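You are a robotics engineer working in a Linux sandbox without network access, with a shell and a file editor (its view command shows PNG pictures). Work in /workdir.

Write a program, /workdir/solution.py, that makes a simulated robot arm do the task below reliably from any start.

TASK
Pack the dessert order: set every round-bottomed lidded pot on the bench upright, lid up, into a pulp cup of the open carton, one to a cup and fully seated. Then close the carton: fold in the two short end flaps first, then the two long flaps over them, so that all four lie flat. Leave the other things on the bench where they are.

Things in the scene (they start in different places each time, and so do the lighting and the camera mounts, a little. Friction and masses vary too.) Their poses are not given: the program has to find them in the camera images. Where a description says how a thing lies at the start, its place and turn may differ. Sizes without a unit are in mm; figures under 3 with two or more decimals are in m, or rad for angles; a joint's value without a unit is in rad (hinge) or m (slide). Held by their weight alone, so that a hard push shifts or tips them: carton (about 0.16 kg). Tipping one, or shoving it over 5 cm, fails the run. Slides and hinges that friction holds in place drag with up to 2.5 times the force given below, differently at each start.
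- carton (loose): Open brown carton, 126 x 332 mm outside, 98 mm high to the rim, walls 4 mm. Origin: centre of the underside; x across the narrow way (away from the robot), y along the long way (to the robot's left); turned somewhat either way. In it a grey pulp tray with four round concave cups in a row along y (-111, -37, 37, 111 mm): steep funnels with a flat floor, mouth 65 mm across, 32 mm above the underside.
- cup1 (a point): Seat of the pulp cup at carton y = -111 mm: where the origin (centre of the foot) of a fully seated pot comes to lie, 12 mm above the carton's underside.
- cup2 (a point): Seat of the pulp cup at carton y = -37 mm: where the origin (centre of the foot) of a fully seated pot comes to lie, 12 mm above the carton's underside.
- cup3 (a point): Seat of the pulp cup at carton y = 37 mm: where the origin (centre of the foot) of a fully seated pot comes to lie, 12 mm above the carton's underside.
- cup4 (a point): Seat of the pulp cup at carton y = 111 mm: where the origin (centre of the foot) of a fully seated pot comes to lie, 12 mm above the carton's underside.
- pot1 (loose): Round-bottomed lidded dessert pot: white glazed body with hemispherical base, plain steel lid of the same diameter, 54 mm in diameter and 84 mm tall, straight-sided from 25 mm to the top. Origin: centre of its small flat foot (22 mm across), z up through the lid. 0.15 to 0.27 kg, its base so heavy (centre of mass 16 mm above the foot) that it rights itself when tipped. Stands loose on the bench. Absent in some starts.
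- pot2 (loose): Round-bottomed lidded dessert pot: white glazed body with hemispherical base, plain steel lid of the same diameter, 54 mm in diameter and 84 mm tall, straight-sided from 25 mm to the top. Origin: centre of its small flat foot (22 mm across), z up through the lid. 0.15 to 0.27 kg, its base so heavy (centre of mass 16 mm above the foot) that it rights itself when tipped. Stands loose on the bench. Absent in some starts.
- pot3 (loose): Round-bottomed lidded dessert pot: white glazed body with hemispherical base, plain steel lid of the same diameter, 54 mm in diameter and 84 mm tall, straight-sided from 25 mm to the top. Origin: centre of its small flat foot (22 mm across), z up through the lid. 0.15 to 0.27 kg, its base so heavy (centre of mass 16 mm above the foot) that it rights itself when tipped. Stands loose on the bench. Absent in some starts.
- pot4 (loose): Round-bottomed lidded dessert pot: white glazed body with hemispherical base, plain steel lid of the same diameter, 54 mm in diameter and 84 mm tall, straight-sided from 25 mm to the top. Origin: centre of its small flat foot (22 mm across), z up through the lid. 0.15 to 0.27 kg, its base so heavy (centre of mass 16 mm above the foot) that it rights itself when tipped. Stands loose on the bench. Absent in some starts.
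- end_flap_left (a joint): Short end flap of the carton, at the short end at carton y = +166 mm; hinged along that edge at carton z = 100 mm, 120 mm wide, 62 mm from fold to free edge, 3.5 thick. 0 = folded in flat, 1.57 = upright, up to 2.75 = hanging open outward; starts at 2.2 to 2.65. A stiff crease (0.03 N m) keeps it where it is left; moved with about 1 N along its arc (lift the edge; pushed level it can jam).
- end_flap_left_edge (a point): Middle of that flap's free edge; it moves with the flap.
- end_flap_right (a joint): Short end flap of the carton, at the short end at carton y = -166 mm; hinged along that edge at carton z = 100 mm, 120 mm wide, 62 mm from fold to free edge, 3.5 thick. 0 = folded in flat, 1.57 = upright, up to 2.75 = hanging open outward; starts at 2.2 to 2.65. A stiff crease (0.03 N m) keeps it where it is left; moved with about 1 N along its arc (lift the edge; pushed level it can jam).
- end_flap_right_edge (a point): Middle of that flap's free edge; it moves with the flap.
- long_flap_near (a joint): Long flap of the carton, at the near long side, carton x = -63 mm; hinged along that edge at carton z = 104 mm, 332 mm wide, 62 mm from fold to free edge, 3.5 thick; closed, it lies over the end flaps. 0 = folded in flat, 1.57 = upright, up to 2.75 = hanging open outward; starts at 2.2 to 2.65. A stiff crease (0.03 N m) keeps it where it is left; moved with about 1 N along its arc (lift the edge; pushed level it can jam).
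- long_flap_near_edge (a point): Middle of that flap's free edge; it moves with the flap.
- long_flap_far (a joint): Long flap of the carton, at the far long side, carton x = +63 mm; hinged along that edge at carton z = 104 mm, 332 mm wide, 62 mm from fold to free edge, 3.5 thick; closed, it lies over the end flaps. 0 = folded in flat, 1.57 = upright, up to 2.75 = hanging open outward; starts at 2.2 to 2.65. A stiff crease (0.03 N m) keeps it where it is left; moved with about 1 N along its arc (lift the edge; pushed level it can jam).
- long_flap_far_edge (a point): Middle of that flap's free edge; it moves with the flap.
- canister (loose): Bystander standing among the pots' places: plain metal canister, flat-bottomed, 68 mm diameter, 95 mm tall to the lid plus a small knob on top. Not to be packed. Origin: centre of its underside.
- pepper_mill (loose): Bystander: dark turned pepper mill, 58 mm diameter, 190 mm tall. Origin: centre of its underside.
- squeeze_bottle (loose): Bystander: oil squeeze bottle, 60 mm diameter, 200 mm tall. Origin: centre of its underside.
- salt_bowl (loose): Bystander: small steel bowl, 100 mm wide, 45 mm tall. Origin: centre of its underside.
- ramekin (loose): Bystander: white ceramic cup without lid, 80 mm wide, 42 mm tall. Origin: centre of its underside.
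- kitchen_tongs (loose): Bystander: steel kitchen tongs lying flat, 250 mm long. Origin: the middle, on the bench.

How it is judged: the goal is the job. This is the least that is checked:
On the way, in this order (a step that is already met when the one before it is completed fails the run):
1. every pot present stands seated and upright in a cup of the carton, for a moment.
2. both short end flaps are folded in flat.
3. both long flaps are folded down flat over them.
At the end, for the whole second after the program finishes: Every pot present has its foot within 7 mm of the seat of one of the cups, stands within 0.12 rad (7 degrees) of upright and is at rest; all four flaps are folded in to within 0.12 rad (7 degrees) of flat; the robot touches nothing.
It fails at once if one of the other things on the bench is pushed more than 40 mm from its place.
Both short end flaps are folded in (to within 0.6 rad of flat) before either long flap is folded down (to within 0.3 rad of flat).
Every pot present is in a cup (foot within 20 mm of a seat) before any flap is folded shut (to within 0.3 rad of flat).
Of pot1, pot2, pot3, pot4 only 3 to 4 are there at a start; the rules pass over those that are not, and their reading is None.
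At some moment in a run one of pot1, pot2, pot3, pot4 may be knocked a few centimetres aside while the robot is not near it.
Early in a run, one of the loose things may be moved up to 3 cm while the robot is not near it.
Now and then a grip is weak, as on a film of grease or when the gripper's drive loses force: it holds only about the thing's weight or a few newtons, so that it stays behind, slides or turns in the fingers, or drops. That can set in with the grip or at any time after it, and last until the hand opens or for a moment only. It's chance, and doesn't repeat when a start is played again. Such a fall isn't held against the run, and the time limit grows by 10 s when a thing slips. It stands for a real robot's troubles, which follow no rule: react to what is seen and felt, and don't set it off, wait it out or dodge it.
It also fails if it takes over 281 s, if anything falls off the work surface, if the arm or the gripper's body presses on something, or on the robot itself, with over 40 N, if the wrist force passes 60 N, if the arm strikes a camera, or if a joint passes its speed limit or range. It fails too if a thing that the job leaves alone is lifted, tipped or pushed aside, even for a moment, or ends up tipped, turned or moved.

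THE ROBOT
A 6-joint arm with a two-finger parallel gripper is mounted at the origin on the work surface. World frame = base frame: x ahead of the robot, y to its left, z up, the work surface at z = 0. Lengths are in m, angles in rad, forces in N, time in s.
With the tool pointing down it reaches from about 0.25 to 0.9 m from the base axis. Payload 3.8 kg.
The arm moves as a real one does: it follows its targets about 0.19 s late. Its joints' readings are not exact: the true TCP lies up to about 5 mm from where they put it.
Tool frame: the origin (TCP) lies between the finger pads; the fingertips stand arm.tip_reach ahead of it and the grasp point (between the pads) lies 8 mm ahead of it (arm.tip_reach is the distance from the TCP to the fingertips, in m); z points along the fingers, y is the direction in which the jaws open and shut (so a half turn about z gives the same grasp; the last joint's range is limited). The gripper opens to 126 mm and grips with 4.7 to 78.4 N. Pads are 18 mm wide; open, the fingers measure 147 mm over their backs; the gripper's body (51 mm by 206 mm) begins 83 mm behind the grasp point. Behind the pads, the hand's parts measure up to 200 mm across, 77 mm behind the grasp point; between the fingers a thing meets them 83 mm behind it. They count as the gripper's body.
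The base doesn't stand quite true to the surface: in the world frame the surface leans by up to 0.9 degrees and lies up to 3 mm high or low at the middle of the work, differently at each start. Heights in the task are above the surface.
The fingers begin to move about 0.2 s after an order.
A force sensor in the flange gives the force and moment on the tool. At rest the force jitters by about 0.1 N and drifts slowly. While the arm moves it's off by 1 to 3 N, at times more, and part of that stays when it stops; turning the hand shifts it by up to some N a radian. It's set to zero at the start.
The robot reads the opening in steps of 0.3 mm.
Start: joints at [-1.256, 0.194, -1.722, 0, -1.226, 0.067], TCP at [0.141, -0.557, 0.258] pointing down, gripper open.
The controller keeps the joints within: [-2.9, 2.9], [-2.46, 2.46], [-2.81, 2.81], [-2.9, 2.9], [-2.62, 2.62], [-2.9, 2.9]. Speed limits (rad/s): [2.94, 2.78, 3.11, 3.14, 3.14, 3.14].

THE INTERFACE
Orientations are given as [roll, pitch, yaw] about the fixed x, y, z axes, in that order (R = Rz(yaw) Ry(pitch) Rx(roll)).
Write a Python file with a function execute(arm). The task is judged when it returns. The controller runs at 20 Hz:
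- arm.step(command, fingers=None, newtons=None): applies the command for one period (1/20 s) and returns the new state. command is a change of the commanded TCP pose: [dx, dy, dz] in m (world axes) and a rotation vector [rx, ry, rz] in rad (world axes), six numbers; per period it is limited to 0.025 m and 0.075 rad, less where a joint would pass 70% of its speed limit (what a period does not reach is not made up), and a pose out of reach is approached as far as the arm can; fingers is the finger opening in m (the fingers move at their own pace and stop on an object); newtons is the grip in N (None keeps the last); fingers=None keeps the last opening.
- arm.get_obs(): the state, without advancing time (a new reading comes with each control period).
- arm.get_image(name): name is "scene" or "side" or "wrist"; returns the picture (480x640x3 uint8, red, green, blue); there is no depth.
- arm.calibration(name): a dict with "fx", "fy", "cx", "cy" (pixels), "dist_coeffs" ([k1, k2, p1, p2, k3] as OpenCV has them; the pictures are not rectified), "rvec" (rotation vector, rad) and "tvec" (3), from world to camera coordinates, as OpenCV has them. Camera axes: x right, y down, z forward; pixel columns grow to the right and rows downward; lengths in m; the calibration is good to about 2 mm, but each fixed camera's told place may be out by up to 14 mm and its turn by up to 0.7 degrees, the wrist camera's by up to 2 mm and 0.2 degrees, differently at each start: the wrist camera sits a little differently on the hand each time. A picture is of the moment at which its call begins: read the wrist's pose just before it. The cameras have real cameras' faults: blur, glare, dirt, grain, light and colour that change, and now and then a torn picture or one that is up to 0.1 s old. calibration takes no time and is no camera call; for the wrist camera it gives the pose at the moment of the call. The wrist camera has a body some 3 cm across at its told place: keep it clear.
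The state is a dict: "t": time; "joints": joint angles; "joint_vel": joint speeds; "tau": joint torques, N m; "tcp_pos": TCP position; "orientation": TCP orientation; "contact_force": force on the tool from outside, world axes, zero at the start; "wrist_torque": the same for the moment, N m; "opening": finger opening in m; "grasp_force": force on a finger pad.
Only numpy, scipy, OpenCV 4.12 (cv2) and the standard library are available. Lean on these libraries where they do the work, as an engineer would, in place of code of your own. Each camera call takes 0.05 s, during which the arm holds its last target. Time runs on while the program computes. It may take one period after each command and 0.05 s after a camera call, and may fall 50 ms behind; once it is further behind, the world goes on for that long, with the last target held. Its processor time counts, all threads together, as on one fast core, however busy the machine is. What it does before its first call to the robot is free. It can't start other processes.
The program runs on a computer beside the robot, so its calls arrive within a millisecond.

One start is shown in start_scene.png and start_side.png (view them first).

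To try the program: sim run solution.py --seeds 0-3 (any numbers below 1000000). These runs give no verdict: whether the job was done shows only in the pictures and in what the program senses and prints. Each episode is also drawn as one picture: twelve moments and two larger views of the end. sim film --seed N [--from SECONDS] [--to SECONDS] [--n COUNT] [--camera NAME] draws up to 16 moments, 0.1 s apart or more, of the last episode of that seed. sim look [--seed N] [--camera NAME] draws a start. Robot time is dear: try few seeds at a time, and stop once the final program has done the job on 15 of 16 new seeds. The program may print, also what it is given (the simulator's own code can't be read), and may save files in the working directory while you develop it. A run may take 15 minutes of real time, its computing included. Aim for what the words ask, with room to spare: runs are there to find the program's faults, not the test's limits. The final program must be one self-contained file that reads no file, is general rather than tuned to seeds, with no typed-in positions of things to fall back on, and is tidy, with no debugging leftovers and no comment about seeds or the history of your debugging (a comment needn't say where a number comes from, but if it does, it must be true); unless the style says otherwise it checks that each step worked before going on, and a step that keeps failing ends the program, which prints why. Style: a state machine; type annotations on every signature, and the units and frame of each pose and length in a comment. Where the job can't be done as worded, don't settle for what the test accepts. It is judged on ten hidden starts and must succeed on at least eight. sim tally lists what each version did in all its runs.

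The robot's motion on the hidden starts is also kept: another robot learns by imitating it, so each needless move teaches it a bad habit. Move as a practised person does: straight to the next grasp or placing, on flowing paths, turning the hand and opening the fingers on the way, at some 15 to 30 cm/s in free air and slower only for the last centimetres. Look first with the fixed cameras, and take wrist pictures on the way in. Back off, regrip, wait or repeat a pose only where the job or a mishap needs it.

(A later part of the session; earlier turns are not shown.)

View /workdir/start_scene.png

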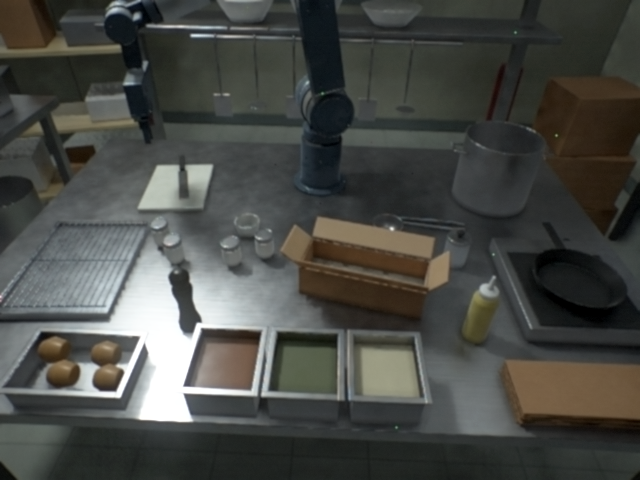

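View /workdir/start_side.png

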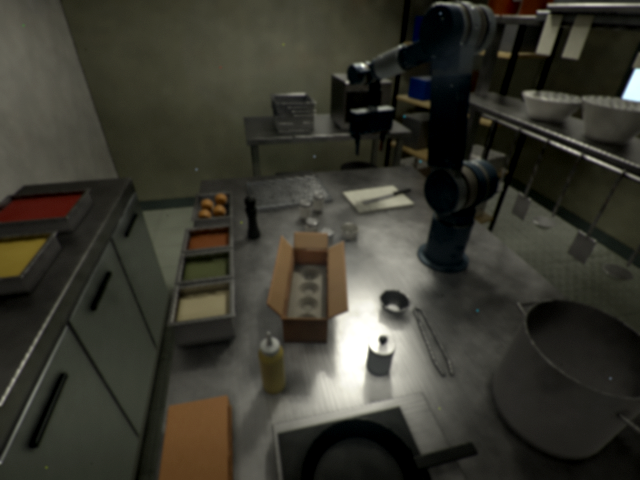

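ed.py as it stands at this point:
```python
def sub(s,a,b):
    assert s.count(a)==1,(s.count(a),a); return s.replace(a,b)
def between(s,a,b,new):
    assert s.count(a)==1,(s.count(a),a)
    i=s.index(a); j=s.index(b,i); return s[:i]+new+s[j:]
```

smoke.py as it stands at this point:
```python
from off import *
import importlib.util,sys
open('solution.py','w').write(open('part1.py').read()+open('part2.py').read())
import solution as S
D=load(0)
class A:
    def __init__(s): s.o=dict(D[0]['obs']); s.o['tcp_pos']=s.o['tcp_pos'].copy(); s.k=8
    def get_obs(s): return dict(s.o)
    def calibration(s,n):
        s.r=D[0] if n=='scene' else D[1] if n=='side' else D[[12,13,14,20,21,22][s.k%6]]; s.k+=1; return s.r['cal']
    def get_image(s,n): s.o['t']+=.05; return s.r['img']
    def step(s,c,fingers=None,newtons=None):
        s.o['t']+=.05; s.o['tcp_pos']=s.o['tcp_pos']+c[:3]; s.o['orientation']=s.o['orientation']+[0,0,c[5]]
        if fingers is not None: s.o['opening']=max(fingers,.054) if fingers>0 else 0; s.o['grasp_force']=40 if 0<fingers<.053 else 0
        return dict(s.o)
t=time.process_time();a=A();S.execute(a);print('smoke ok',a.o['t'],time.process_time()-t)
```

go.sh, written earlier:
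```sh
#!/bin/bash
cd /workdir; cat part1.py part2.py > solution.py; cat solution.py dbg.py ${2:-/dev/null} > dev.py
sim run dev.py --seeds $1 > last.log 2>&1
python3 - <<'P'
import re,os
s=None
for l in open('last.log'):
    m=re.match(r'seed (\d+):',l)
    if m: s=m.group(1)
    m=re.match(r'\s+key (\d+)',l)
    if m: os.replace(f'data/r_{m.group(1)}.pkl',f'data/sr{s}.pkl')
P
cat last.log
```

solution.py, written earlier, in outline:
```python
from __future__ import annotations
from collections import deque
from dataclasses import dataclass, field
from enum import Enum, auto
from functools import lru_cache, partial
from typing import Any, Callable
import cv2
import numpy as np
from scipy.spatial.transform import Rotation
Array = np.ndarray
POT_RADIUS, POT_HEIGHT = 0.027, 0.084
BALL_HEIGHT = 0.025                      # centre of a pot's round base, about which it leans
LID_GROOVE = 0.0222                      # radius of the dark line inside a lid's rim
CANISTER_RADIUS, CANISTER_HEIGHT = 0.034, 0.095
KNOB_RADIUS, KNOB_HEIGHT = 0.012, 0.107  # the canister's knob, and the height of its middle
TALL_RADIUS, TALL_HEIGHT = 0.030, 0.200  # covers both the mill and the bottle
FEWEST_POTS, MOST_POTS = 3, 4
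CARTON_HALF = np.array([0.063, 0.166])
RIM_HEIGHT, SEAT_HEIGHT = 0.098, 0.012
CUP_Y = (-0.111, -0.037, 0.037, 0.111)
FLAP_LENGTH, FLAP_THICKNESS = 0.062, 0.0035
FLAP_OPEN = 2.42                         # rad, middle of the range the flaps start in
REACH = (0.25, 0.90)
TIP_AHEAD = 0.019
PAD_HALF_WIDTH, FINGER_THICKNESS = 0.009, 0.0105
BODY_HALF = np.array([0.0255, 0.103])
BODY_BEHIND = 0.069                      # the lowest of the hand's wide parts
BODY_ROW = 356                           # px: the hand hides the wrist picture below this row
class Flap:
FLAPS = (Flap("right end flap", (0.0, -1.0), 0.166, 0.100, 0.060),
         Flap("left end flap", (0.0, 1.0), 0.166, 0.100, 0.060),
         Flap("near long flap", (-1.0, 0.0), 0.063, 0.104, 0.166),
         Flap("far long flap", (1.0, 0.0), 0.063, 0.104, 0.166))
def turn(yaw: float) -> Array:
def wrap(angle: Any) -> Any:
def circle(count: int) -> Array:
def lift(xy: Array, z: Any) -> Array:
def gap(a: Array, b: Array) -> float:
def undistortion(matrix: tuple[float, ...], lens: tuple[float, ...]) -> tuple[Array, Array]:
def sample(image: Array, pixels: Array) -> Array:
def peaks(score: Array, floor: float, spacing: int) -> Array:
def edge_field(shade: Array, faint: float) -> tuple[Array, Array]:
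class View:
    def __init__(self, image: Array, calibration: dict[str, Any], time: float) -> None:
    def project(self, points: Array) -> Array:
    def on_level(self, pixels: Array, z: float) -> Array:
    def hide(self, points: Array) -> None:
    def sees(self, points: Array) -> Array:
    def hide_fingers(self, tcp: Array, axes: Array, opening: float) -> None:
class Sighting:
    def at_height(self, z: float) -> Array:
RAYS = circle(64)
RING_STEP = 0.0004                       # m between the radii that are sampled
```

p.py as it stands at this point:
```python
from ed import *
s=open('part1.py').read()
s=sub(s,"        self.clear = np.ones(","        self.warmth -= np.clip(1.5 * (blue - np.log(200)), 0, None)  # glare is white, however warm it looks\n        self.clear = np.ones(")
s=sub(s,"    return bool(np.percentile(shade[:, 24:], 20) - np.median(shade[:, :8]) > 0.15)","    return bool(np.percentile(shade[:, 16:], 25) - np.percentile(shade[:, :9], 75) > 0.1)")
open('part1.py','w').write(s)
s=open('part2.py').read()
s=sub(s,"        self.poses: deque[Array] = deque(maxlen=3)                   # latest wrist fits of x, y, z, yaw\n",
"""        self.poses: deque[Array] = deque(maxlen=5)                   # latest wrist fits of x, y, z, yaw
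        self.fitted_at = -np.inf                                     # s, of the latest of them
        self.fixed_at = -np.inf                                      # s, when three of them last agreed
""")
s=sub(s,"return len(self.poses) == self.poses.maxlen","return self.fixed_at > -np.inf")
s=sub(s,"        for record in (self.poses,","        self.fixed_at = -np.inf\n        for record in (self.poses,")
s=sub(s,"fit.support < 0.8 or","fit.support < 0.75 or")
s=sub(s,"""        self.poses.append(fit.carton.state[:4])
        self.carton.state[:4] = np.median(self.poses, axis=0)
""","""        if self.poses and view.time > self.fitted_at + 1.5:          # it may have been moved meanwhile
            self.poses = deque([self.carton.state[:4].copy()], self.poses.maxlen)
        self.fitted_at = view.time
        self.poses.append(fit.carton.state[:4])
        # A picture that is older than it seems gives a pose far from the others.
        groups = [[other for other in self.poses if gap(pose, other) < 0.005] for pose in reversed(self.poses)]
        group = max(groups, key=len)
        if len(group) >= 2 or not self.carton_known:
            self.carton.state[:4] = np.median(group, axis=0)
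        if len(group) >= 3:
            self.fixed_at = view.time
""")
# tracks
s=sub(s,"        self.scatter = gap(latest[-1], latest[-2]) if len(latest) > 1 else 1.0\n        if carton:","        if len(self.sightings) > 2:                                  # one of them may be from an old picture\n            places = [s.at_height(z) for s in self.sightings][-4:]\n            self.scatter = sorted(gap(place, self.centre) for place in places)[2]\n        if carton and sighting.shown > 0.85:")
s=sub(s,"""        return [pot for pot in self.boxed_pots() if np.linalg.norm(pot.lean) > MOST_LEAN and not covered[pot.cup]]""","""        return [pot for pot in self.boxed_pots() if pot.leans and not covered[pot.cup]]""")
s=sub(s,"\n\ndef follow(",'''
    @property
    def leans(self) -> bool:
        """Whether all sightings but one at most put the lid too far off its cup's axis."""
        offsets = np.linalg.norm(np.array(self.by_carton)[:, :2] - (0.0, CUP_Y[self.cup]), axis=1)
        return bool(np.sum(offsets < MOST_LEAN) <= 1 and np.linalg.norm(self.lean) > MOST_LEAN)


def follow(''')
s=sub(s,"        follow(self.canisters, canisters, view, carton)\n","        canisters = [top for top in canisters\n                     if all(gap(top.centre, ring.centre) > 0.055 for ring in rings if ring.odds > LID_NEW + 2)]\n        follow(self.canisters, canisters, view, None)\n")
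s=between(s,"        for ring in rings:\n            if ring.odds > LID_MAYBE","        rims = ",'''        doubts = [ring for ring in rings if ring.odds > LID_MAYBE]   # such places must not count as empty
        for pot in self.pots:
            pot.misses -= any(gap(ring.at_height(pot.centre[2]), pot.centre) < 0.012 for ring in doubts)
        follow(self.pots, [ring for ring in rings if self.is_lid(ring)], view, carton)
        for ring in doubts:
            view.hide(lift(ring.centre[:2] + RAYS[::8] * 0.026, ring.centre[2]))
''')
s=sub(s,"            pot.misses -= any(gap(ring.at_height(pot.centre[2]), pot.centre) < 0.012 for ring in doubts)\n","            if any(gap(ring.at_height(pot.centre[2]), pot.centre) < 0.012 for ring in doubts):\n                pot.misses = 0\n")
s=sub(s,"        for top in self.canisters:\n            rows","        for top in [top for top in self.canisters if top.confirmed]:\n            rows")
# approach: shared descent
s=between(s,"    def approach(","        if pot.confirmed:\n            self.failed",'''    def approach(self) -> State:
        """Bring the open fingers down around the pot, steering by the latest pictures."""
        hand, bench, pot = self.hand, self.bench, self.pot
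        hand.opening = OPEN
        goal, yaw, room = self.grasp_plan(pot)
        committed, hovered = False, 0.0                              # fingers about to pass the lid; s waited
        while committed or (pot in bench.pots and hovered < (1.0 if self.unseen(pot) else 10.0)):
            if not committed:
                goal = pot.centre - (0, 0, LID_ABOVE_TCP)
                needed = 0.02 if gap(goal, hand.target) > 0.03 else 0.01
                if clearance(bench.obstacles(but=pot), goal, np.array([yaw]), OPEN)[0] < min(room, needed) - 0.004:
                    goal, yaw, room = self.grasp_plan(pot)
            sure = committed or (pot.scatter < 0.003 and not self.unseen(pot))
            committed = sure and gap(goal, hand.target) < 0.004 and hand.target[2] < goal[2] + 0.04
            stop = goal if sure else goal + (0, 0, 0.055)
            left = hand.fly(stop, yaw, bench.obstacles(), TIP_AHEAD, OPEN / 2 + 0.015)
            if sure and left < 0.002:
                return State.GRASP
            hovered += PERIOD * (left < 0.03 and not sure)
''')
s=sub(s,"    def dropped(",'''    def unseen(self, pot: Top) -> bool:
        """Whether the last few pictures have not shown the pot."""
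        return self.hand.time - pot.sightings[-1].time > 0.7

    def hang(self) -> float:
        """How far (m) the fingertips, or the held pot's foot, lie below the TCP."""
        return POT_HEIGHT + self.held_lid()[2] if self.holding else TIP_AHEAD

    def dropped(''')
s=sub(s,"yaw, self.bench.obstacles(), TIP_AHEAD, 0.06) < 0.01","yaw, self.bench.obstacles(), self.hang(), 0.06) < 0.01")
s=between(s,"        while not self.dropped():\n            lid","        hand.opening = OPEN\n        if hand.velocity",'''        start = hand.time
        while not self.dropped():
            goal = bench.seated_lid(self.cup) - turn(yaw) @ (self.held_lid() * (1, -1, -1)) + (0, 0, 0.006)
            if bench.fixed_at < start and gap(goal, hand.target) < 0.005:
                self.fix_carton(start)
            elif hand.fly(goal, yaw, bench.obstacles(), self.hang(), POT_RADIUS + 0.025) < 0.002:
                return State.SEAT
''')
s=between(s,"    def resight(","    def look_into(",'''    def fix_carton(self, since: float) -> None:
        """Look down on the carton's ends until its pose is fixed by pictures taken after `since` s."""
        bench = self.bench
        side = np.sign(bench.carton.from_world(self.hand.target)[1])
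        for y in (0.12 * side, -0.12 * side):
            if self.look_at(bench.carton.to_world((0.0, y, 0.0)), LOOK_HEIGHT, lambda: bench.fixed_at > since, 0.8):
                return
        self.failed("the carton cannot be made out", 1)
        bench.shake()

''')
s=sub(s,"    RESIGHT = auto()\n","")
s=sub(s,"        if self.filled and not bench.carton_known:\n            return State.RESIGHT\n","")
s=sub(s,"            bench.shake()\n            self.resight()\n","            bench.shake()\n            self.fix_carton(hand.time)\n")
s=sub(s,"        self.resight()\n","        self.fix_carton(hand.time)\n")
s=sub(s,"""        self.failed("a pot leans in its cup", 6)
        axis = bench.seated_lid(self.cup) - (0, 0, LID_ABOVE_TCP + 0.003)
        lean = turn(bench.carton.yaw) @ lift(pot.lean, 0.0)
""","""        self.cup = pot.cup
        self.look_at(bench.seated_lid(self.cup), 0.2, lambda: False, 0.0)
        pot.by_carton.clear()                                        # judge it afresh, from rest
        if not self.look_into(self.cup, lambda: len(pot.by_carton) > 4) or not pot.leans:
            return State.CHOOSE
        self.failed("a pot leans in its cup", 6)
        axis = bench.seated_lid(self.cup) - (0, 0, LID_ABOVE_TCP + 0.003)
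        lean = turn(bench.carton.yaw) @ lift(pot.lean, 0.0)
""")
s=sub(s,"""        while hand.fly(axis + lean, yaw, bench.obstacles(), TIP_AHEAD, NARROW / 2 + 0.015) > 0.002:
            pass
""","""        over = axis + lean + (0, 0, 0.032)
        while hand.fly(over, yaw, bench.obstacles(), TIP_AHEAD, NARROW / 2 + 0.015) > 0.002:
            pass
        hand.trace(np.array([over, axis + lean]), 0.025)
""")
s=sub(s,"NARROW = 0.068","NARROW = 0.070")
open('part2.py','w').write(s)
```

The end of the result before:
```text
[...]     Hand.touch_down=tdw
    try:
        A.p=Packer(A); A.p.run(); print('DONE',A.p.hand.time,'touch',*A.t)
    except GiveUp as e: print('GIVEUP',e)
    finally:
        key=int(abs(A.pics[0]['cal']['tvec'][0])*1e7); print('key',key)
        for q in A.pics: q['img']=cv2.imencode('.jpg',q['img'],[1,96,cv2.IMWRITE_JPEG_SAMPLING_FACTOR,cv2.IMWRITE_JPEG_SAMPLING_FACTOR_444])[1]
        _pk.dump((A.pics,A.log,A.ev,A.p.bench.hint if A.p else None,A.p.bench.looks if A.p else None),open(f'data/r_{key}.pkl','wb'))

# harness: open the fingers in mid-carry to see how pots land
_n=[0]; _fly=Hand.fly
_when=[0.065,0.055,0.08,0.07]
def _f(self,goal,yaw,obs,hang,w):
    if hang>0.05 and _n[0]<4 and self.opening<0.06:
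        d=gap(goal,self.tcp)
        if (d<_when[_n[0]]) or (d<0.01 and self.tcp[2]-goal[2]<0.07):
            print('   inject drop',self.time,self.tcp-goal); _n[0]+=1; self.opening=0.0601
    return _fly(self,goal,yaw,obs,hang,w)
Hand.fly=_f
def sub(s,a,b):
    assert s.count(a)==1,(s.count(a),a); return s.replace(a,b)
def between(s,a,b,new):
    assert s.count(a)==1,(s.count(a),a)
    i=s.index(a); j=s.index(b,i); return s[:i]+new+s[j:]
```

```bash
cd /workdir && cat > p.py <<'E'
from ed import *
s=open('part2.py').read()
s=sub(s,"""        canisters = [top for top in canisters
                     if all(gap(top.centre, ring.centre) > 0.055 for ring in rings if ring.odds > LID_NEW + 2)]
""","""        lids = [ring.centre for ring in rings if ring.odds > LID_NEW + 2]
        canisters = [top for top in canisters
                     if not self.in_carton(top.centre, 0.02) and all(gap(top.centre, lid) > 0.055 for lid in lids)]
""")
open('part2.py','w').write(s)
E
python3 p.py && python3 smoke.py > sm.log && ./go.sh 7,8,10 | grep -v "printed:\|key" | cut -c1-190
```

```text
seed 7: ran (55.66 s, 0.96 s of it while the program computed)
  peaks (forces smoothed over 0.04 s; joint_speed as a share of its limit): {'wrist_N': 24.87, 'joint_speed': 0.33}
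      1.9 search   [ 0.286 -0.375  0.303] -1.32 
      3.5 approach [ 0.344 -0.303  0.089] -1.87 pot [ 0.3426 -0.3043  0.0818] n=9 cartonframe [-0.1965 -0.5136] room 23
      8.0 carry    [0.503 0.181 0.114] -1.77 cup 1 held [ 0.7 -1.4 -0.6] C [0.5   0.217 0.003 0.101 2.34  2.461 2.455 2.229]
      9.4 seat     [0.498 0.179 0.115] -1.77 c1[ -4.  -10.5]z72n1 C[0.5   0.217 0.003 0.101]
     11.8 approach [ 0.541 -0.184  0.088] -1.63 pot [ 0.5408 -0.1845  0.0836] n=9 cartonframe [ 0.0021 -0.4039] room 53
     15.9 carry    [0.495 0.255 0.114] -1.63 cup 2 held [ 0.4 -1.7 -3. ] C [0.5   0.217 0.004 0.096 2.347 2.461 2.455 2.237]
     17.3 seat     [0.49  0.252 0.108] -1.63 c1[-0.1 -0.9]z96n9 C[0.5   0.217 0.004 0.096]
     20.3 approach [ 0.448 -0.274  0.086] -1.55 pot [ 0.4479 -0.2743  0.0786] n=9 cartonframe [-0.0993 -0.4844] room 156
     24.3 carry    [0.51  0.107 0.111] -1.55 cup 0 held [ 1.  -1.3 -3. ] C [0.501 0.217 0.004 0.091 2.352 2.461 2.439 2.224]
     26.0 seat     [0.505 0.106 0.104] -1.55 c1[ 0.  -0.1]z97n9 c2[-0.2  0.5]z99n4 C[0.501 0.217 0.004 0.091]
     27.7 search   [0.386 0.324 0.297] -1.55 
     29.8 approach [0.349 0.356 0.098] -0.65 pot [0.3501 0.3556 0.0901] n=9 cartonframe [-0.1368  0.1514] room 3
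     33.0 carry    [0.487 0.328 0.116] -1.18 cup 3 held [ 1.6 -0.5 -0.5] C [0.499 0.217 0.008 0.103 2.347 2.556 2.455 2.205]
     34.7 seat     [0.483 0.325 0.116] -1.18 c1[0.1 1.4]z88n9 c2[ 0.4 -0.7]z94n9 c0[0.4 0.7]z92n7 c3[ 0.5 -1.9]z92n1 C[0.499 0.217 0.008 0.103]
     35.4 inspect  [0.487 0.327 0.198] -1.18 c1[0.1 1.4]z86n9 c2[0.  0.1]z94n9 c0[0.4 0.7]z92n7 c3[ 0.4 -0.4]z95n4 C[0.499 0.217 0.008 0.103]
     54.0 leave    [0.467 0.216 0.257] -1.19 c1[-1.6  1. ]z97n9 c2[0.4 0.1]z99n9 c0[0.5 1.3]z96n9 c3[-0.  1.]z98n9 C[0.5   0.219 0.002 0.098] standing [0, 0, 0, 0]
    DONE 54.0167 touch 9.9 10.6 7.2 7.7 5.3 5.0 10.0 9.2
seed 8: ran (62.05 s, 1.1 s of it while the program computed)
  peaks (forces smoothed over 0.04 s; joint_speed as a share of its limit): {'wrist_N': 22.83, 'joint_speed': 0.28}
      1.9 search   [ 0.202 -0.392  0.302] -1.32 
      3.8 approach [ 0.452 -0.367  0.094] -1.28 pot [ 0.4497 -0.3656  0.0851] n=9 cartonframe [-0.3829 -0.3646] room 20
      8.2 carry    [0.589 0.105 0.111] -1.17 cup 0 held [-0.4 -0.4 -1.2] C [0.519 0.191 0.    0.684 2.401 2.406 2.452 2.502]
      9.8 seat     [0.584 0.104 0.105] -1.17  C[0.519 0.19  0.001 0.686]
     12.1 approach [ 0.589 -0.235  0.09 ] -1.03 pot [ 0.5884 -0.2347  0.0836] n=9 cartonframe [-0.2161 -0.3743] room 80
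    13.0 s: the pot slipped out of the fingers
     13.0 carry    [ 0.585 -0.234  0.115] -1.03 cup 2 held [ 0.2 -1.6 -3. ] C [0.519 0.192 0.    0.686 2.406 2.406 2.44  2.501]
     13.6 recover  [ 0.585 -0.235  0.178] -1.03 c0[-0.5  0.5]z96n4 C[0.519 0.192 0.    0.686]
     14.6 approach [ 0.584 -0.236  0.093] -0.93 pot [ 0.5836 -0.2353  0.0851] n=8 cartonframe [-0.2202 -0.3717] room 84
     18.7 carry    [0.496 0.221 0.12 ] -0.93 cup 2 held [-0.  -0.3  6.3] C [0.519 0.193 0.001 0.682 2.418 2.406 2.444 2.501]
     20.1 seat     [0.492 0.218 0.122] -0.93 c0[-1.   0.6]z90n9 c2[-2.9 -1.6]z97n2 C[0.519 0.193 0.001 0.682]
    23.2 s: the pot is not where it was seen
     23.2 approach [ 0.496 -0.464  0.145] -0.91 pot [ 0.497  -0.4681  0.0848] n=4 cartonframe [-0.4347 -0.4974] room 21
     24.6 approach [ 0.503 -0.398  0.092] -0.92 pot [ 0.5021 -0.3969  0.0844] n=9 cartonframe [-0.3857 -0.4454] room 31
     29.1 carry    [0.541 0.162 0.112] -0.92 cup 1 held [-0.4 -0.4 -1.1] C [ 0.518  0.192 -0.     0.683  2.409  2.406  2.444  2.501]
     30.7 seat     [0.536 0.16  0.111] -0.92 c0[-1.  -0.7]z96n9 c2[-2.9 -1.3]z98n5 c1[-0.4 -1.5]z91n1 C[ 0.518  0.192 -0.     0.683]
     32.0 search   [0.442 0.034 0.304] -0.92 
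     32.6 search   [ 0.342 -0.023  0.304] -0.92 
     33.0 search   [0.302 0.05  0.297] -0.92 
     33.4 search   [0.272 0.093 0.278] -0.92 
     33.6 search   [0.263 0.106 0.271] -0.92 
     34.6 search   [0.316 0.303 0.293] -0.92 
     36.0 approach [0.346 0.365 0.095] -0.88 pot [0.3469 0.3647 0.0833] n=8 cartonframe [-0.0184  0.2423] room 6
     39.2 carry    [0.443 0.276 0.113] -0.88 cup 3 held [ 1.5 -0.4 -1.1] C [0.514 0.191 0.001 0.69  2.403 2.3   2.41  2.501]
     40.9 seat     [0.439 0.273 0.102] -0.88 c0[-0.3  0.8]z90n9 c2[ 1.6 -2.7]z95n9 c1[0.8 1.2]z93n9 c3[-0.1 -1.5]z96n2 C[0.514 0.191 0.001 0.69 ]
     41.5 inspect  [0.444 0.276 0.192] -0.88 c0[-0.3  0.8]z90n9 c2[ 1.6 -2.3]z96n9 c1[0.8 1.2]z93n9 c3[-0.1 -1.2]z95n5 C[0.514 0.191 0.001 0.69 ]
     60.5 leave    [0.546 0.209 0.254] -0.98 c0[-0.   0.8]z90n9 c2[ 0.5 -1.1]z95n9 c1[-0.3 -0.5]z93n9 c3[-1.3  1.2]z91n9 C[0.52  0.188 0.    0.697] standing [0, 0, 0, 0]
    DONE 60.4583 touch 8.7 10.4 9.3 7.6 5.8 6.4 7.0 6.9
seed 10: ran (48.7 s, 0.9 s of it while the program computed)
  peaks (forces smoothed over 0.04 s; joint_speed as a share of its limit): {'wrist_N': 19.33, 'joint_speed': 0.38}
      1.9 search   [ 0.298 -0.385  0.302] -1.32 
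      3.6 approach [ 0.519 -0.284  0.091] -1.69 pot [ 0.518  -0.2832  0.0826] n=9 cartonframe [ 0.0458 -0.2827] room 21
      6.7 carry    [ 0.589 -0.056  0.119] -1.73 cup 1 held [-0.4 -0.3  3.8] C [ 0.606 -0.022 -0.    -0.476  2.296  2.373  2.543  2.583]
      8.4 seat     [ 0.585 -0.055  0.11 ] -1.73  C[ 0.606 -0.022 -0.    -0.476]
     10.8 approach [ 0.388 -0.281  0.087] -1.87 pot [ 0.3874 -0.2806  0.0811] n=9 cartonframe [-0.0771 -0.3302] room 87
     14.2 carry    [ 0.557 -0.12   0.108] -1.87 cup 0 held [ 1.1 -0.5 -3. ] C [ 0.605 -0.022 -0.    -0.47   2.312  2.373  2.543  2.583]
     15.9 seat     [ 0.551 -0.119  0.102] -1.87 c1[-0.6  0.3]z96n5 C[ 0.605 -0.022 -0.    -0.47 ]
     18.2 search   [0.496 0.298 0.305] -1.87 
     19.7 approach [0.501 0.395 0.094] -1.97 pot [0.5013 0.3946 0.0873] n=8 cartonframe [-0.2772  0.325 ] room 35
     23.5 carry    [0.654 0.078 0.12 ] -1.97 cup 3 held [-0.5 -0.2  5. ] C [ 0.605 -0.021  0.    -0.463  2.308  2.229  2.55   2.583]
     25.4 seat     [0.65  0.076 0.109] -1.97 c1[-1.2  0.4]z90n9 c0[-1.1 -0. ]z95n8 C[ 0.605 -0.021  0.    -0.463]
     27.6 search   [0.483 0.406 0.276] -1.97 
     47.2 leave    [ 0.638 -0.036  0.254] -1.94 c1[-1.4 -0.6]z96n9 c0[-1.1 -0. ]z91n9 c3[-0.8  0.4]z94n9 C[ 0.607 -0.019  0.    -0.482] standing [0, 0, 0, 0]
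    DONE 47.1833 touch 7.7 7.7 5.7 7.9 7.1 8.3 7.7
seed 7 drawn, picture: /workdir/pics/film_31_7.png
seed 8 drawn, picture: /workdir/pics/film_31_8.png
seed 10 drawn, picture: /workdir/pics/film_31_10.png
3 run
```

View /workdir/pics/film_31_10.png

```bash
cd /workdir && python3 hm.py 8 10 7; cat hm.py
```

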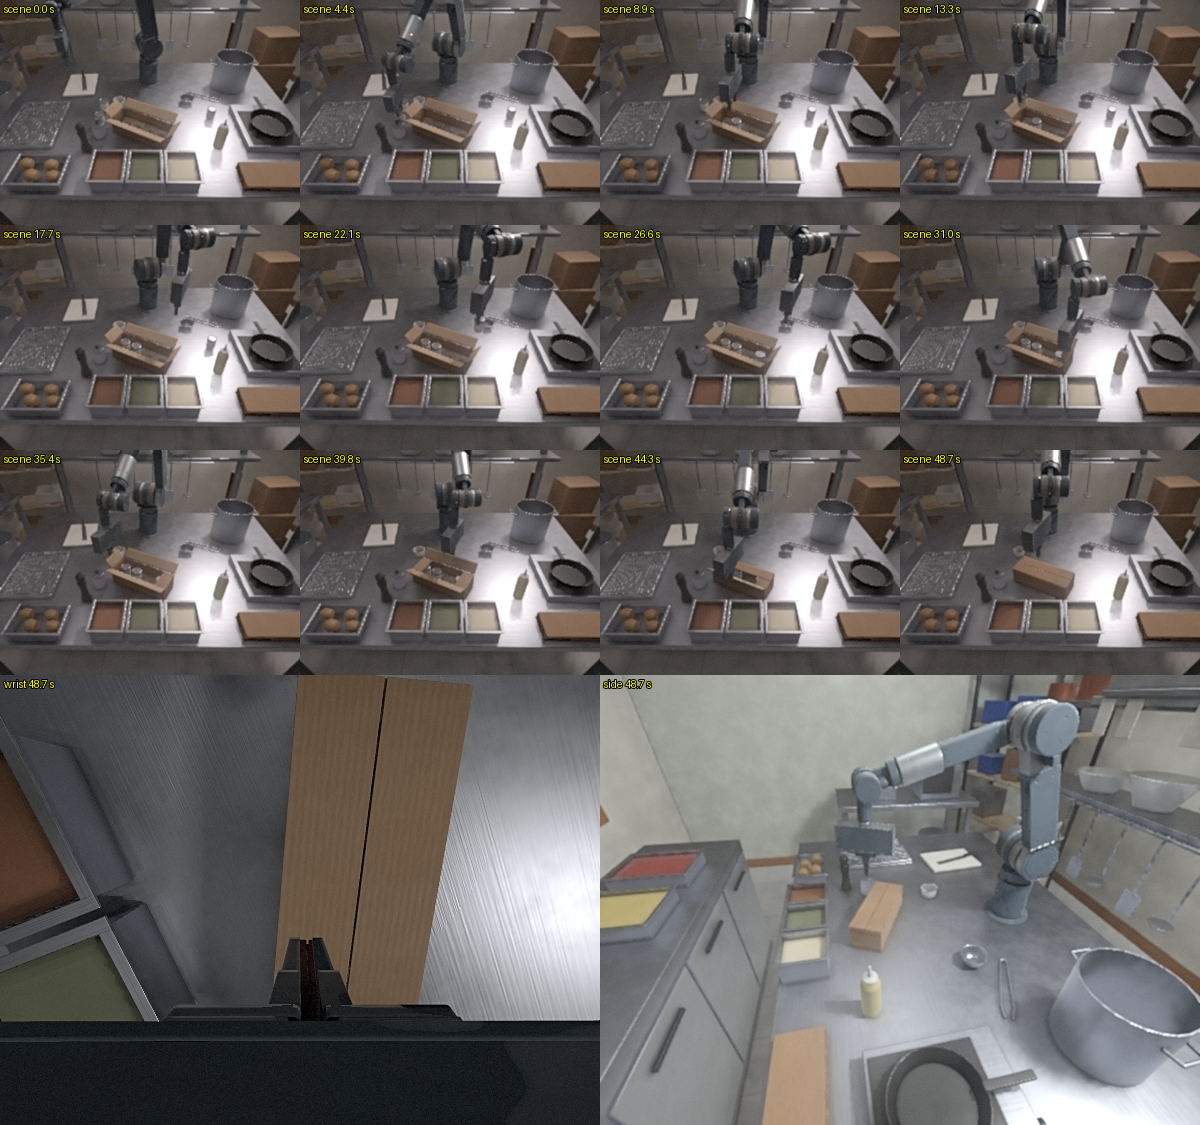

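```text
from off import *
import sys,solution as S
ims=[]
for s in sys.argv[1:]:
    P,log,ev,hint,looks=pickle.load(open(f'data/sr{s}.pkl','rb'))
    im=cv2.applyColorMap((hint.clip(0,.6)/.6*255).astype('u1'),cv2.COLORMAP_INFERNO); im[looks>=2]=im[looks>=2]//3+np.array([60,30,0],'u1')
    im[(looks<2)&(hint>S.HINT_WORTH_A_LOOK)]=(255,255,255)
    im=cv2.resize(im,None,fx=3.6,fy=3.6,interpolation=0); px=lambda p:(int((p[1]+.75)/.00602*3.6),int(p[0]/.00604*3.6))
    for o,t,e in log: cv2.circle(im,px(t),1,(0,255,0) if e=='search' else (0,0,255) if e=='carry' else (200,200,200),-1)
    cv2.circle(im,px((0,0)),int(S.SEARCH_REACH/.006*3.6),(255,255,0)); C=S.Carton(P[-1]['carton'])
    cv2.polylines(im,[np.array([px(p) for p in C.to_world(S.lift(np.array([[-1,-1],[1,-1],[1,1],[-1,1]])*S.CARTON_HALF,0.))])],True,(0,200,255))
    cv2.putText(im,s,(5,25),0,1,(255,255,255));ims.append(im)
sheet(ims,2)
```

View /workdir/ma.png

```bash
cd /workdir && cat off.py replay.py show.py; ls data | head -80
```

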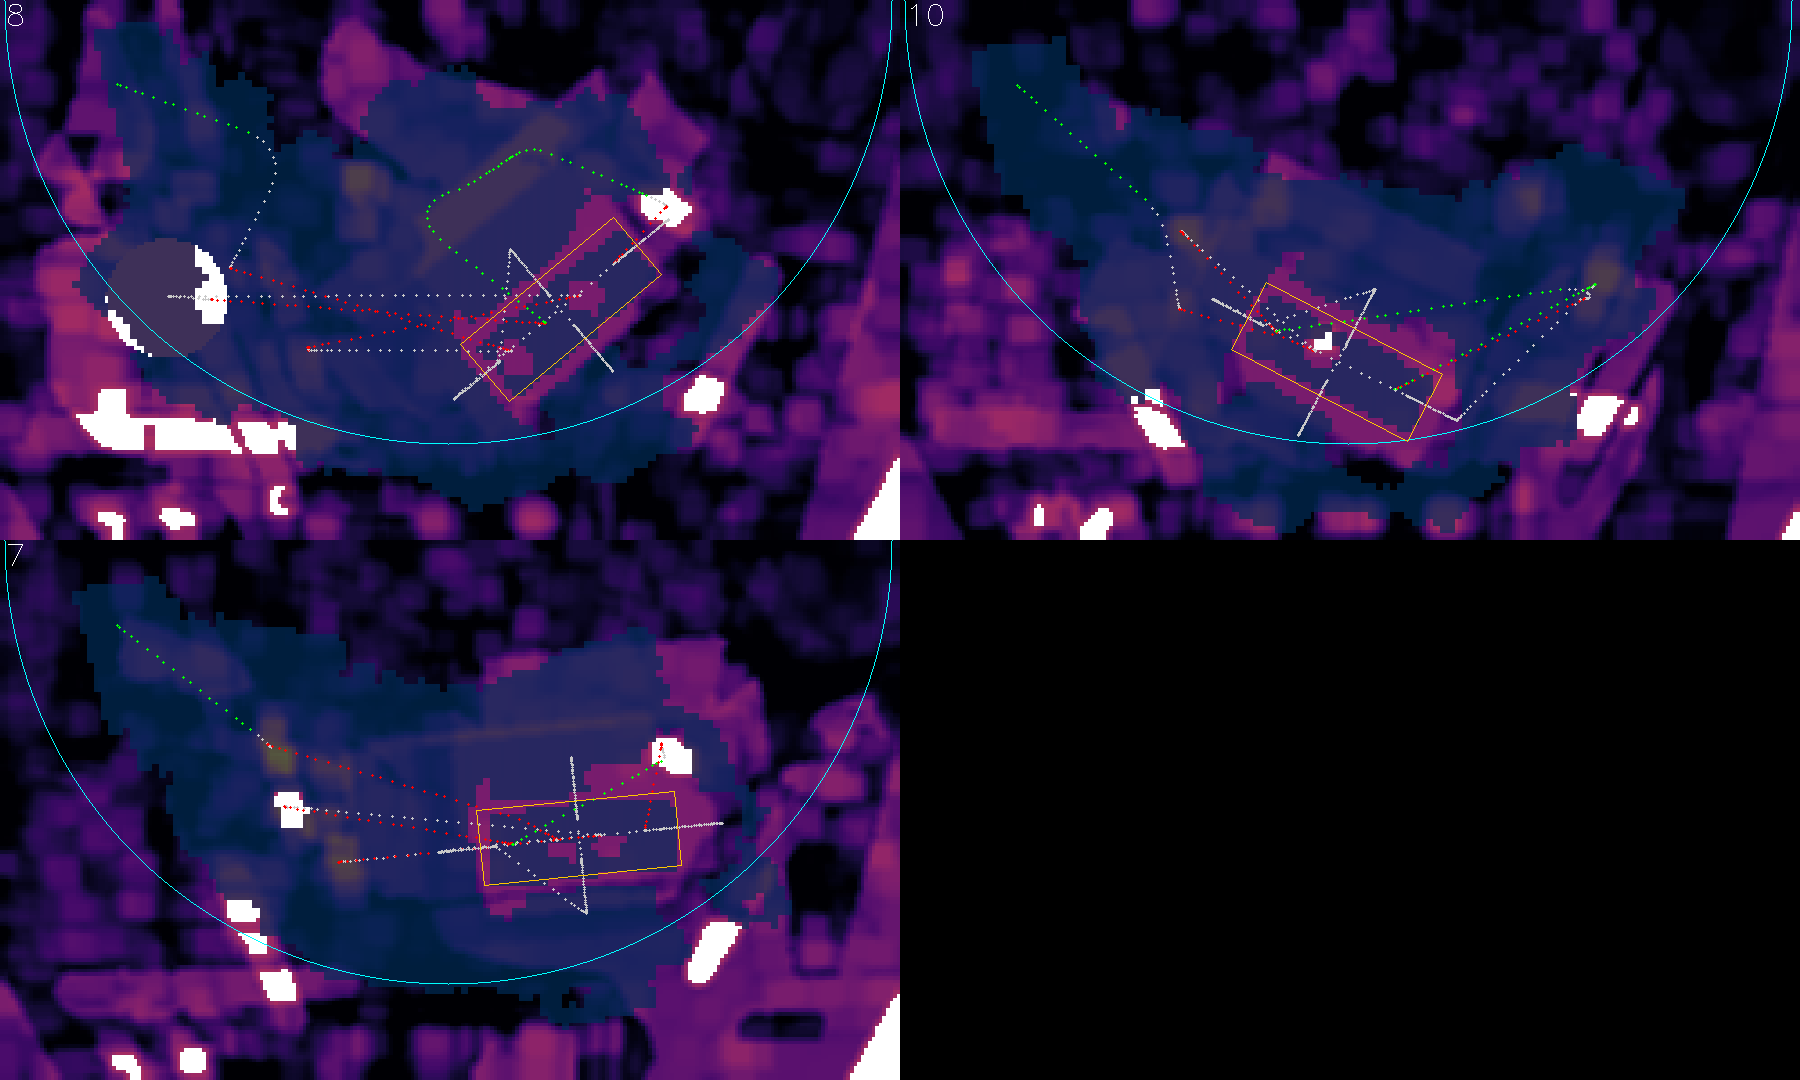

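```text
import pickle,time,numpy as np,cv2
from scipy.spatial.transform import Rotation
np.set_printoptions(precision=4,suppress=True,linewidth=170)
def load(i): return pickle.load(open(f'data/s{i}.pkl','rb'))[0]
def mk(S,r):
    v=S.View(r['img'],r['cal'],r['obs']['t']); o=r['obs']
    if r['name']=='wrist': v.clear[S.BODY_ROW:]=0; v.hide_fingers(np.array(o['tcp_pos']),Rotation.from_euler('xyz',o['orientation']).as_matrix(),o['opening'])
    return v
def sheet(cs,n,f='ma.png'):
    cs=list(cs)+[cs[0]*0]*(-len(cs)%n); cv2.imwrite(f,np.vstack([np.hstack(cs[k:k+n]) for k in range(0,len(cs),n)]))
def run(i):
    d=pickle.load(open(f'data/sr{i}.pkl','rb'))
    for q in d[0]: q['img']=cv2.imdecode(q['img'],1)
    return d
from off import *
import solution as S,sys
def replay(a,cb):
    P,log,ev,_,_=run(a); V=[mk(S,p) for p in P[:2]]
    f=max(filter(None,map(S.find_carton,V)),key=lambda f:f.support); B=S.Bench(f.carton); B.survey(V)
    T=np.array([o['t'] for o,_,_ in log]); X=np.array([o['tcp_pos'] for o,_,_ in log])
    for r in P[2:]:
        if r['name']!='wrist': continue
        t=r['obs']['t']; v=mk(S,r); o=r['obs']
        vel=(o['tcp_pos']-np.array([np.interp(t-.1,T,x) for x in X.T]))/.1
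        v.velocity=vel
        if r['holding']: v.hide(S.column(o['tcp_pos'],.031,o['tcp_pos'][2]-.081,o['tcp_pos'][2]+.003))
        B.carton.angles[r['carton'][4:]==0]=0
        cb(B,v,r,vel)
if __name__=='__main__':
  taus=[]
  for a in sys.argv[1:]:
    out=[];last=[None]
    def cb(B,v,r,vel):
        c=B.update_carton(v)
        if r['tag']=='carry':
            if last[0]!='carry': out.append([])
            if c is not None and c is not B.carton: out[-1].append((c.state[:4].copy(),vel))
        last[0]=r['tag']
    replay(a,cb)
    for o in out:
        if not o: print(a,'none'); continue
        m=np.median([x[0] for x in o],0)
        print(a,' '.join('(%d %d %d v%d)'%(*np.round((x[0]-m)[:3]*1000),np.linalg.norm(x[1][:2])*100) for x in o))
        taus+=[(x[0]-m)[:2]@x[1][:2]/(x[1][:2]@x[1][:2]) for x in o if np.linalg.norm(x[1][:2])>.12]
  print(np.histogram(taus,np.arange(-.045,.13,.01))[0])
from off import *
import sys,solution as S
P,log,ev,hint,looks=run(sys.argv[1]); ims=[]
ts=[float(a) for a in sys.argv[2:]]
for t in ts:
    r=min((p for p in P if p['name']=='wrist'),key=lambda p:abs(p['obs']['t']-t)); v=mk(S,r); c=r['cal']
    im=cv2.undistort(r['img'],np.array([[c['fx'],0,c['cx']],[0,c['fy'],c['cy']],[0,0,1]]),np.array(c['dist_coeffs']))[:,:,::-1].copy()
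    cv2.drawContours(im,cv2.findContours((v.clear<.5).astype('u1'),1,1)[0],-1,(0,255,255),1)
    C=S.Carton(r['carton']); w,n=S.outline(v,C,4)
    for p in v.project(w@C.corners().reshape(-1,3)): cv2.circle(im,tuple(np.rint(p).astype(int)),1,(0,255,0),-1)
    for c,n in r['pots']: cv2.polylines(im,[np.rint(v.project(S.lift(c[:2]+S.RAYS*.029,c[2]))).astype('i4')],True,(0,0,255) if n>1 else (255,0,0),1)
    cv2.putText(im,'%.1f %s'%(r['obs']['t'],r['tag']),(5,20),0,.7,(0,0,255),2); ims.append(im[:390])
sheet(ims,3)
ds.pkl
s0.pkl
s1.pkl
s2.pkl
s3.pkl
s4.pkl
s5.pkl
s6.pkl
s7.pkl
sr0.pkl
sr1.pkl
sr10.pkl
sr11.pkl
sr12.pkl
sr2.pkl
sr3.pkl
sr4.pkl
sr5.pkl
sr6.pkl
sr7.pkl
sr8.pkl
sr9.pkl
```

```bash
cd /workdir && cat > hr.py <<'E'
from off import *
import solution as S,sys
for a in sys.argv[1:]:
    P,log,ev,_,_=pickle.load(open(f'data/sr{a}.pkl','rb'))
    for q in P[:2]: q['img']=cv2.imdecode(q['img'],1)
    V=[mk(S,p) for p in P[:2]]
    f=max(filter(None,map(S.find_carton,V)),key=lambda f:f.support); B=S.Bench(f.carton); B.survey(V)
    raw=[cv2.dilate(S.pot_likeness(v,B.grid),np.ones((7,7),'u1')) for v in V]
    use=[v.sees(np.stack([S.lift(B.grid,z) for z in (.02,.07)],-2)).all(-1) for v in V]
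    pts=[];last=''
    for o,t,e in log:
        if e=='grasp' and last!='grasp' and all(S.gap(t,p)>.04 for p in pts): pts.append(t)
        last=e
    out=[]
    for p in pts:
        m=B.near(p,.025); i=np.unravel_index(np.where(m,B.hint,-1).argmax(),m.shape)
        op=cv2.morphologyEx(B.hint.astype('f4'),cv2.MORPH_OPEN,np.ones((4,4),'u1'))[m].max()
        out.append(('L' if p[1]>0 else 'r')+'%.2f(%.2f%s %.2f%s)'%(op,raw[0][i],'' if use[0][i] else '?',raw[1][i],'' if use[1][i] else '?'))
    print(a,*out)
E
python3 hr.py 0 1 2 3 4 5 6 7 8 9 10 11 12
```

```text
Traceback (most recent call last):
  File "/workdir/hr.py", line 4, in <module>
    P,log,ev,_,_=pickle.load(open(f'data/sr{a}.pkl','rb'))
                 ~~~~~~~~~~~^^^^^^^^^^^^^^^^^^^^^^^^^^^^^^
_pickle.UnpicklingError: pickle data was truncated
```

```bash
cd /workdir && python3 hr.py 1 2 3 4 5 6 7 8 9 10 11 12
```

```text
1 r0.27(0.47? -0.01?) r0.39(0.51 0.07?) L0.44(0.41 0.48)
2 r0.45(0.60 0.17?) r0.43(0.54 0.34?) r0.33(0.45 0.27) r0.38(0.48 0.31)
3 r0.41(0.56 0.34) r0.24(0.31 0.18?) L0.52(0.46 0.57)
4 r0.20(0.24 0.18) r0.40(0.49 0.32) r0.40(0.31 0.50) r0.35(0.30 0.42)
5 r0.48(0.64 0.41) r0.39(0.48 0.02?) r0.41(0.49 0.47) L0.31(0.31 0.05?)
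6 r0.24(0.21 0.34) r0.24(0.23 0.26) L0.35(0.07? 0.41) r0.33(0.44? 0.25)
7 r0.44(0.67 0.22?) r0.38(0.55 0.27) r0.41(0.56 0.30) L0.35(0.06? 0.50)
8 r0.18(0.24 0.20) r0.27(0.41 0.17) r0.19(0.01? 0.12) L0.34(0.07? 0.48)
9 r0.32(0.35 0.30?) r0.31(0.32 0.11?) r0.43(0.66 0.12?) L0.30(0.25 0.40)
10 r0.29(0.32 0.08?) r0.37(0.45? 0.27?) L0.34(0.41 0.29)
11 r0.39(0.39 0.41) r0.33(0.42? 0.24) r0.35(0.36 0.34) L0.37(0.04? 0.51)
12 r0.35(0.39 0.38) r0.39(0.52 0.09?) r0.32(0.35 0.33?) L0.18(0.19 0.11)
```

```bash
cd /workdir && cat > h2.py <<'E'
from off import *
import solution as S,sys
ims=[]
for a in sys.argv[1:]:
    P,log,ev,_,_=pickle.load(open(f'data/sr{a}.pkl','rb'))
    for q in P[:2]: q['img']=cv2.imdecode(q['img'],1)
    V=[mk(S,p) for p in P[:2]]
    pts=[];last=''
    for o,t,e in log:
        if e=='grasp' and last!='grasp': pts.append(t)
        last=e
    print(a,[p[:2].round(2) for p in pts],[(round(t,1),e) for t,e in ev if e in('search','approach')])
    for v,r in zip(V,P):
        c=r['cal'];im=cv2.undistort(r['img'],np.array([[c['fx'],0,c['cx']],[0,c['fy'],c['cy']],[0,0,1]]),np.array(c['dist_coeffs']))[:,:,::-1].copy()
        for p in pts:
            if p[1]>0:
                x,y=v.project(np.r_[p[:2],.04]).astype(int); im=cv2.copyMakeBorder(im,60,60,60,60,0)
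                ims.append(cv2.resize(im[y:y+120,x:x+120],None,fx=2.5,fy=2.5,interpolation=2)); break
sheet(ims,6)
E
python3 h2.py 12 9 5 10 8 6
```

View /workdir/ma.png

```text
12 [array([ 0.33, -0.35]), array([ 0.51, -0.26]), array([ 0.42, -0.32]), array([0.54, 0.31])] [(0.1, 'search'), (1.9, 'approach'), (9.3, 'approach'), (16.7, 'approach'), (25.1, 'search'), (26.1, 'approach')]
9 [array([ 0.52, -0.33]), array([ 0.4 , -0.31]), array([ 0.65, -0.25]), array([0.38, 0.41]), array([0.37, 0.4 ]), array([0.37, 0.4 ])] [(0.1, 'search'), (1.8, 'approach'), (8.6, 'approach'), (16.3, 'approach'), (24.6, 'search'), (27.0, 'approach'), (30.2, 'approach'), (32.6, 'approach')]
5 [array([ 0.42, -0.34]), array([ 0.61, -0.22]), array([ 0.51, -0.39]), array([0.38, 0.36])] [(0.1, 'search'), (1.8, 'approach'), (9.1, 'approach'), (19.4, 'approach'), (37.8, 'search'), (42.3, 'search'), (46.7, 'search'), (48.1, 'search'), (49.1, 'approach')]
10 [array([ 0.52, -0.28]), array([ 0.39, -0.28]), array([0.5, 0.4])] [(0.1, 'search'), (1.9, 'approach'), (8.4, 'approach'), (15.9, 'search'), (18.2, 'approach'), (25.4, 'search')]
8 [array([ 0.45, -0.37]), array([ 0.59, -0.23]), array([ 0.58, -0.24]), array([ 0.5, -0.4]), array([0.35, 0.37])] [(0.1, 'search'), (1.9, 'approach'), (9.8, 'approach'), (13.6, 'approach'), (20.1, 'approach'), (23.2, 'approach'), (30.7, 'search'), (32.0, 'search'), (32.6, 'search'), (33.0, 'search'), (33.4, 'search'), (33.6, 'search'), (34.6, 'approach')]
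6 [array([ 0.48, -0.32]), array([ 0.56, -0.28]), array([0.35, 0.28]), array([ 0.65, -0.29])] [(0.1, 'search'), (2.1, 'approach'), (7.8, 'approach'), (14.6, 'approach'), (23.4, 'approach')]
```

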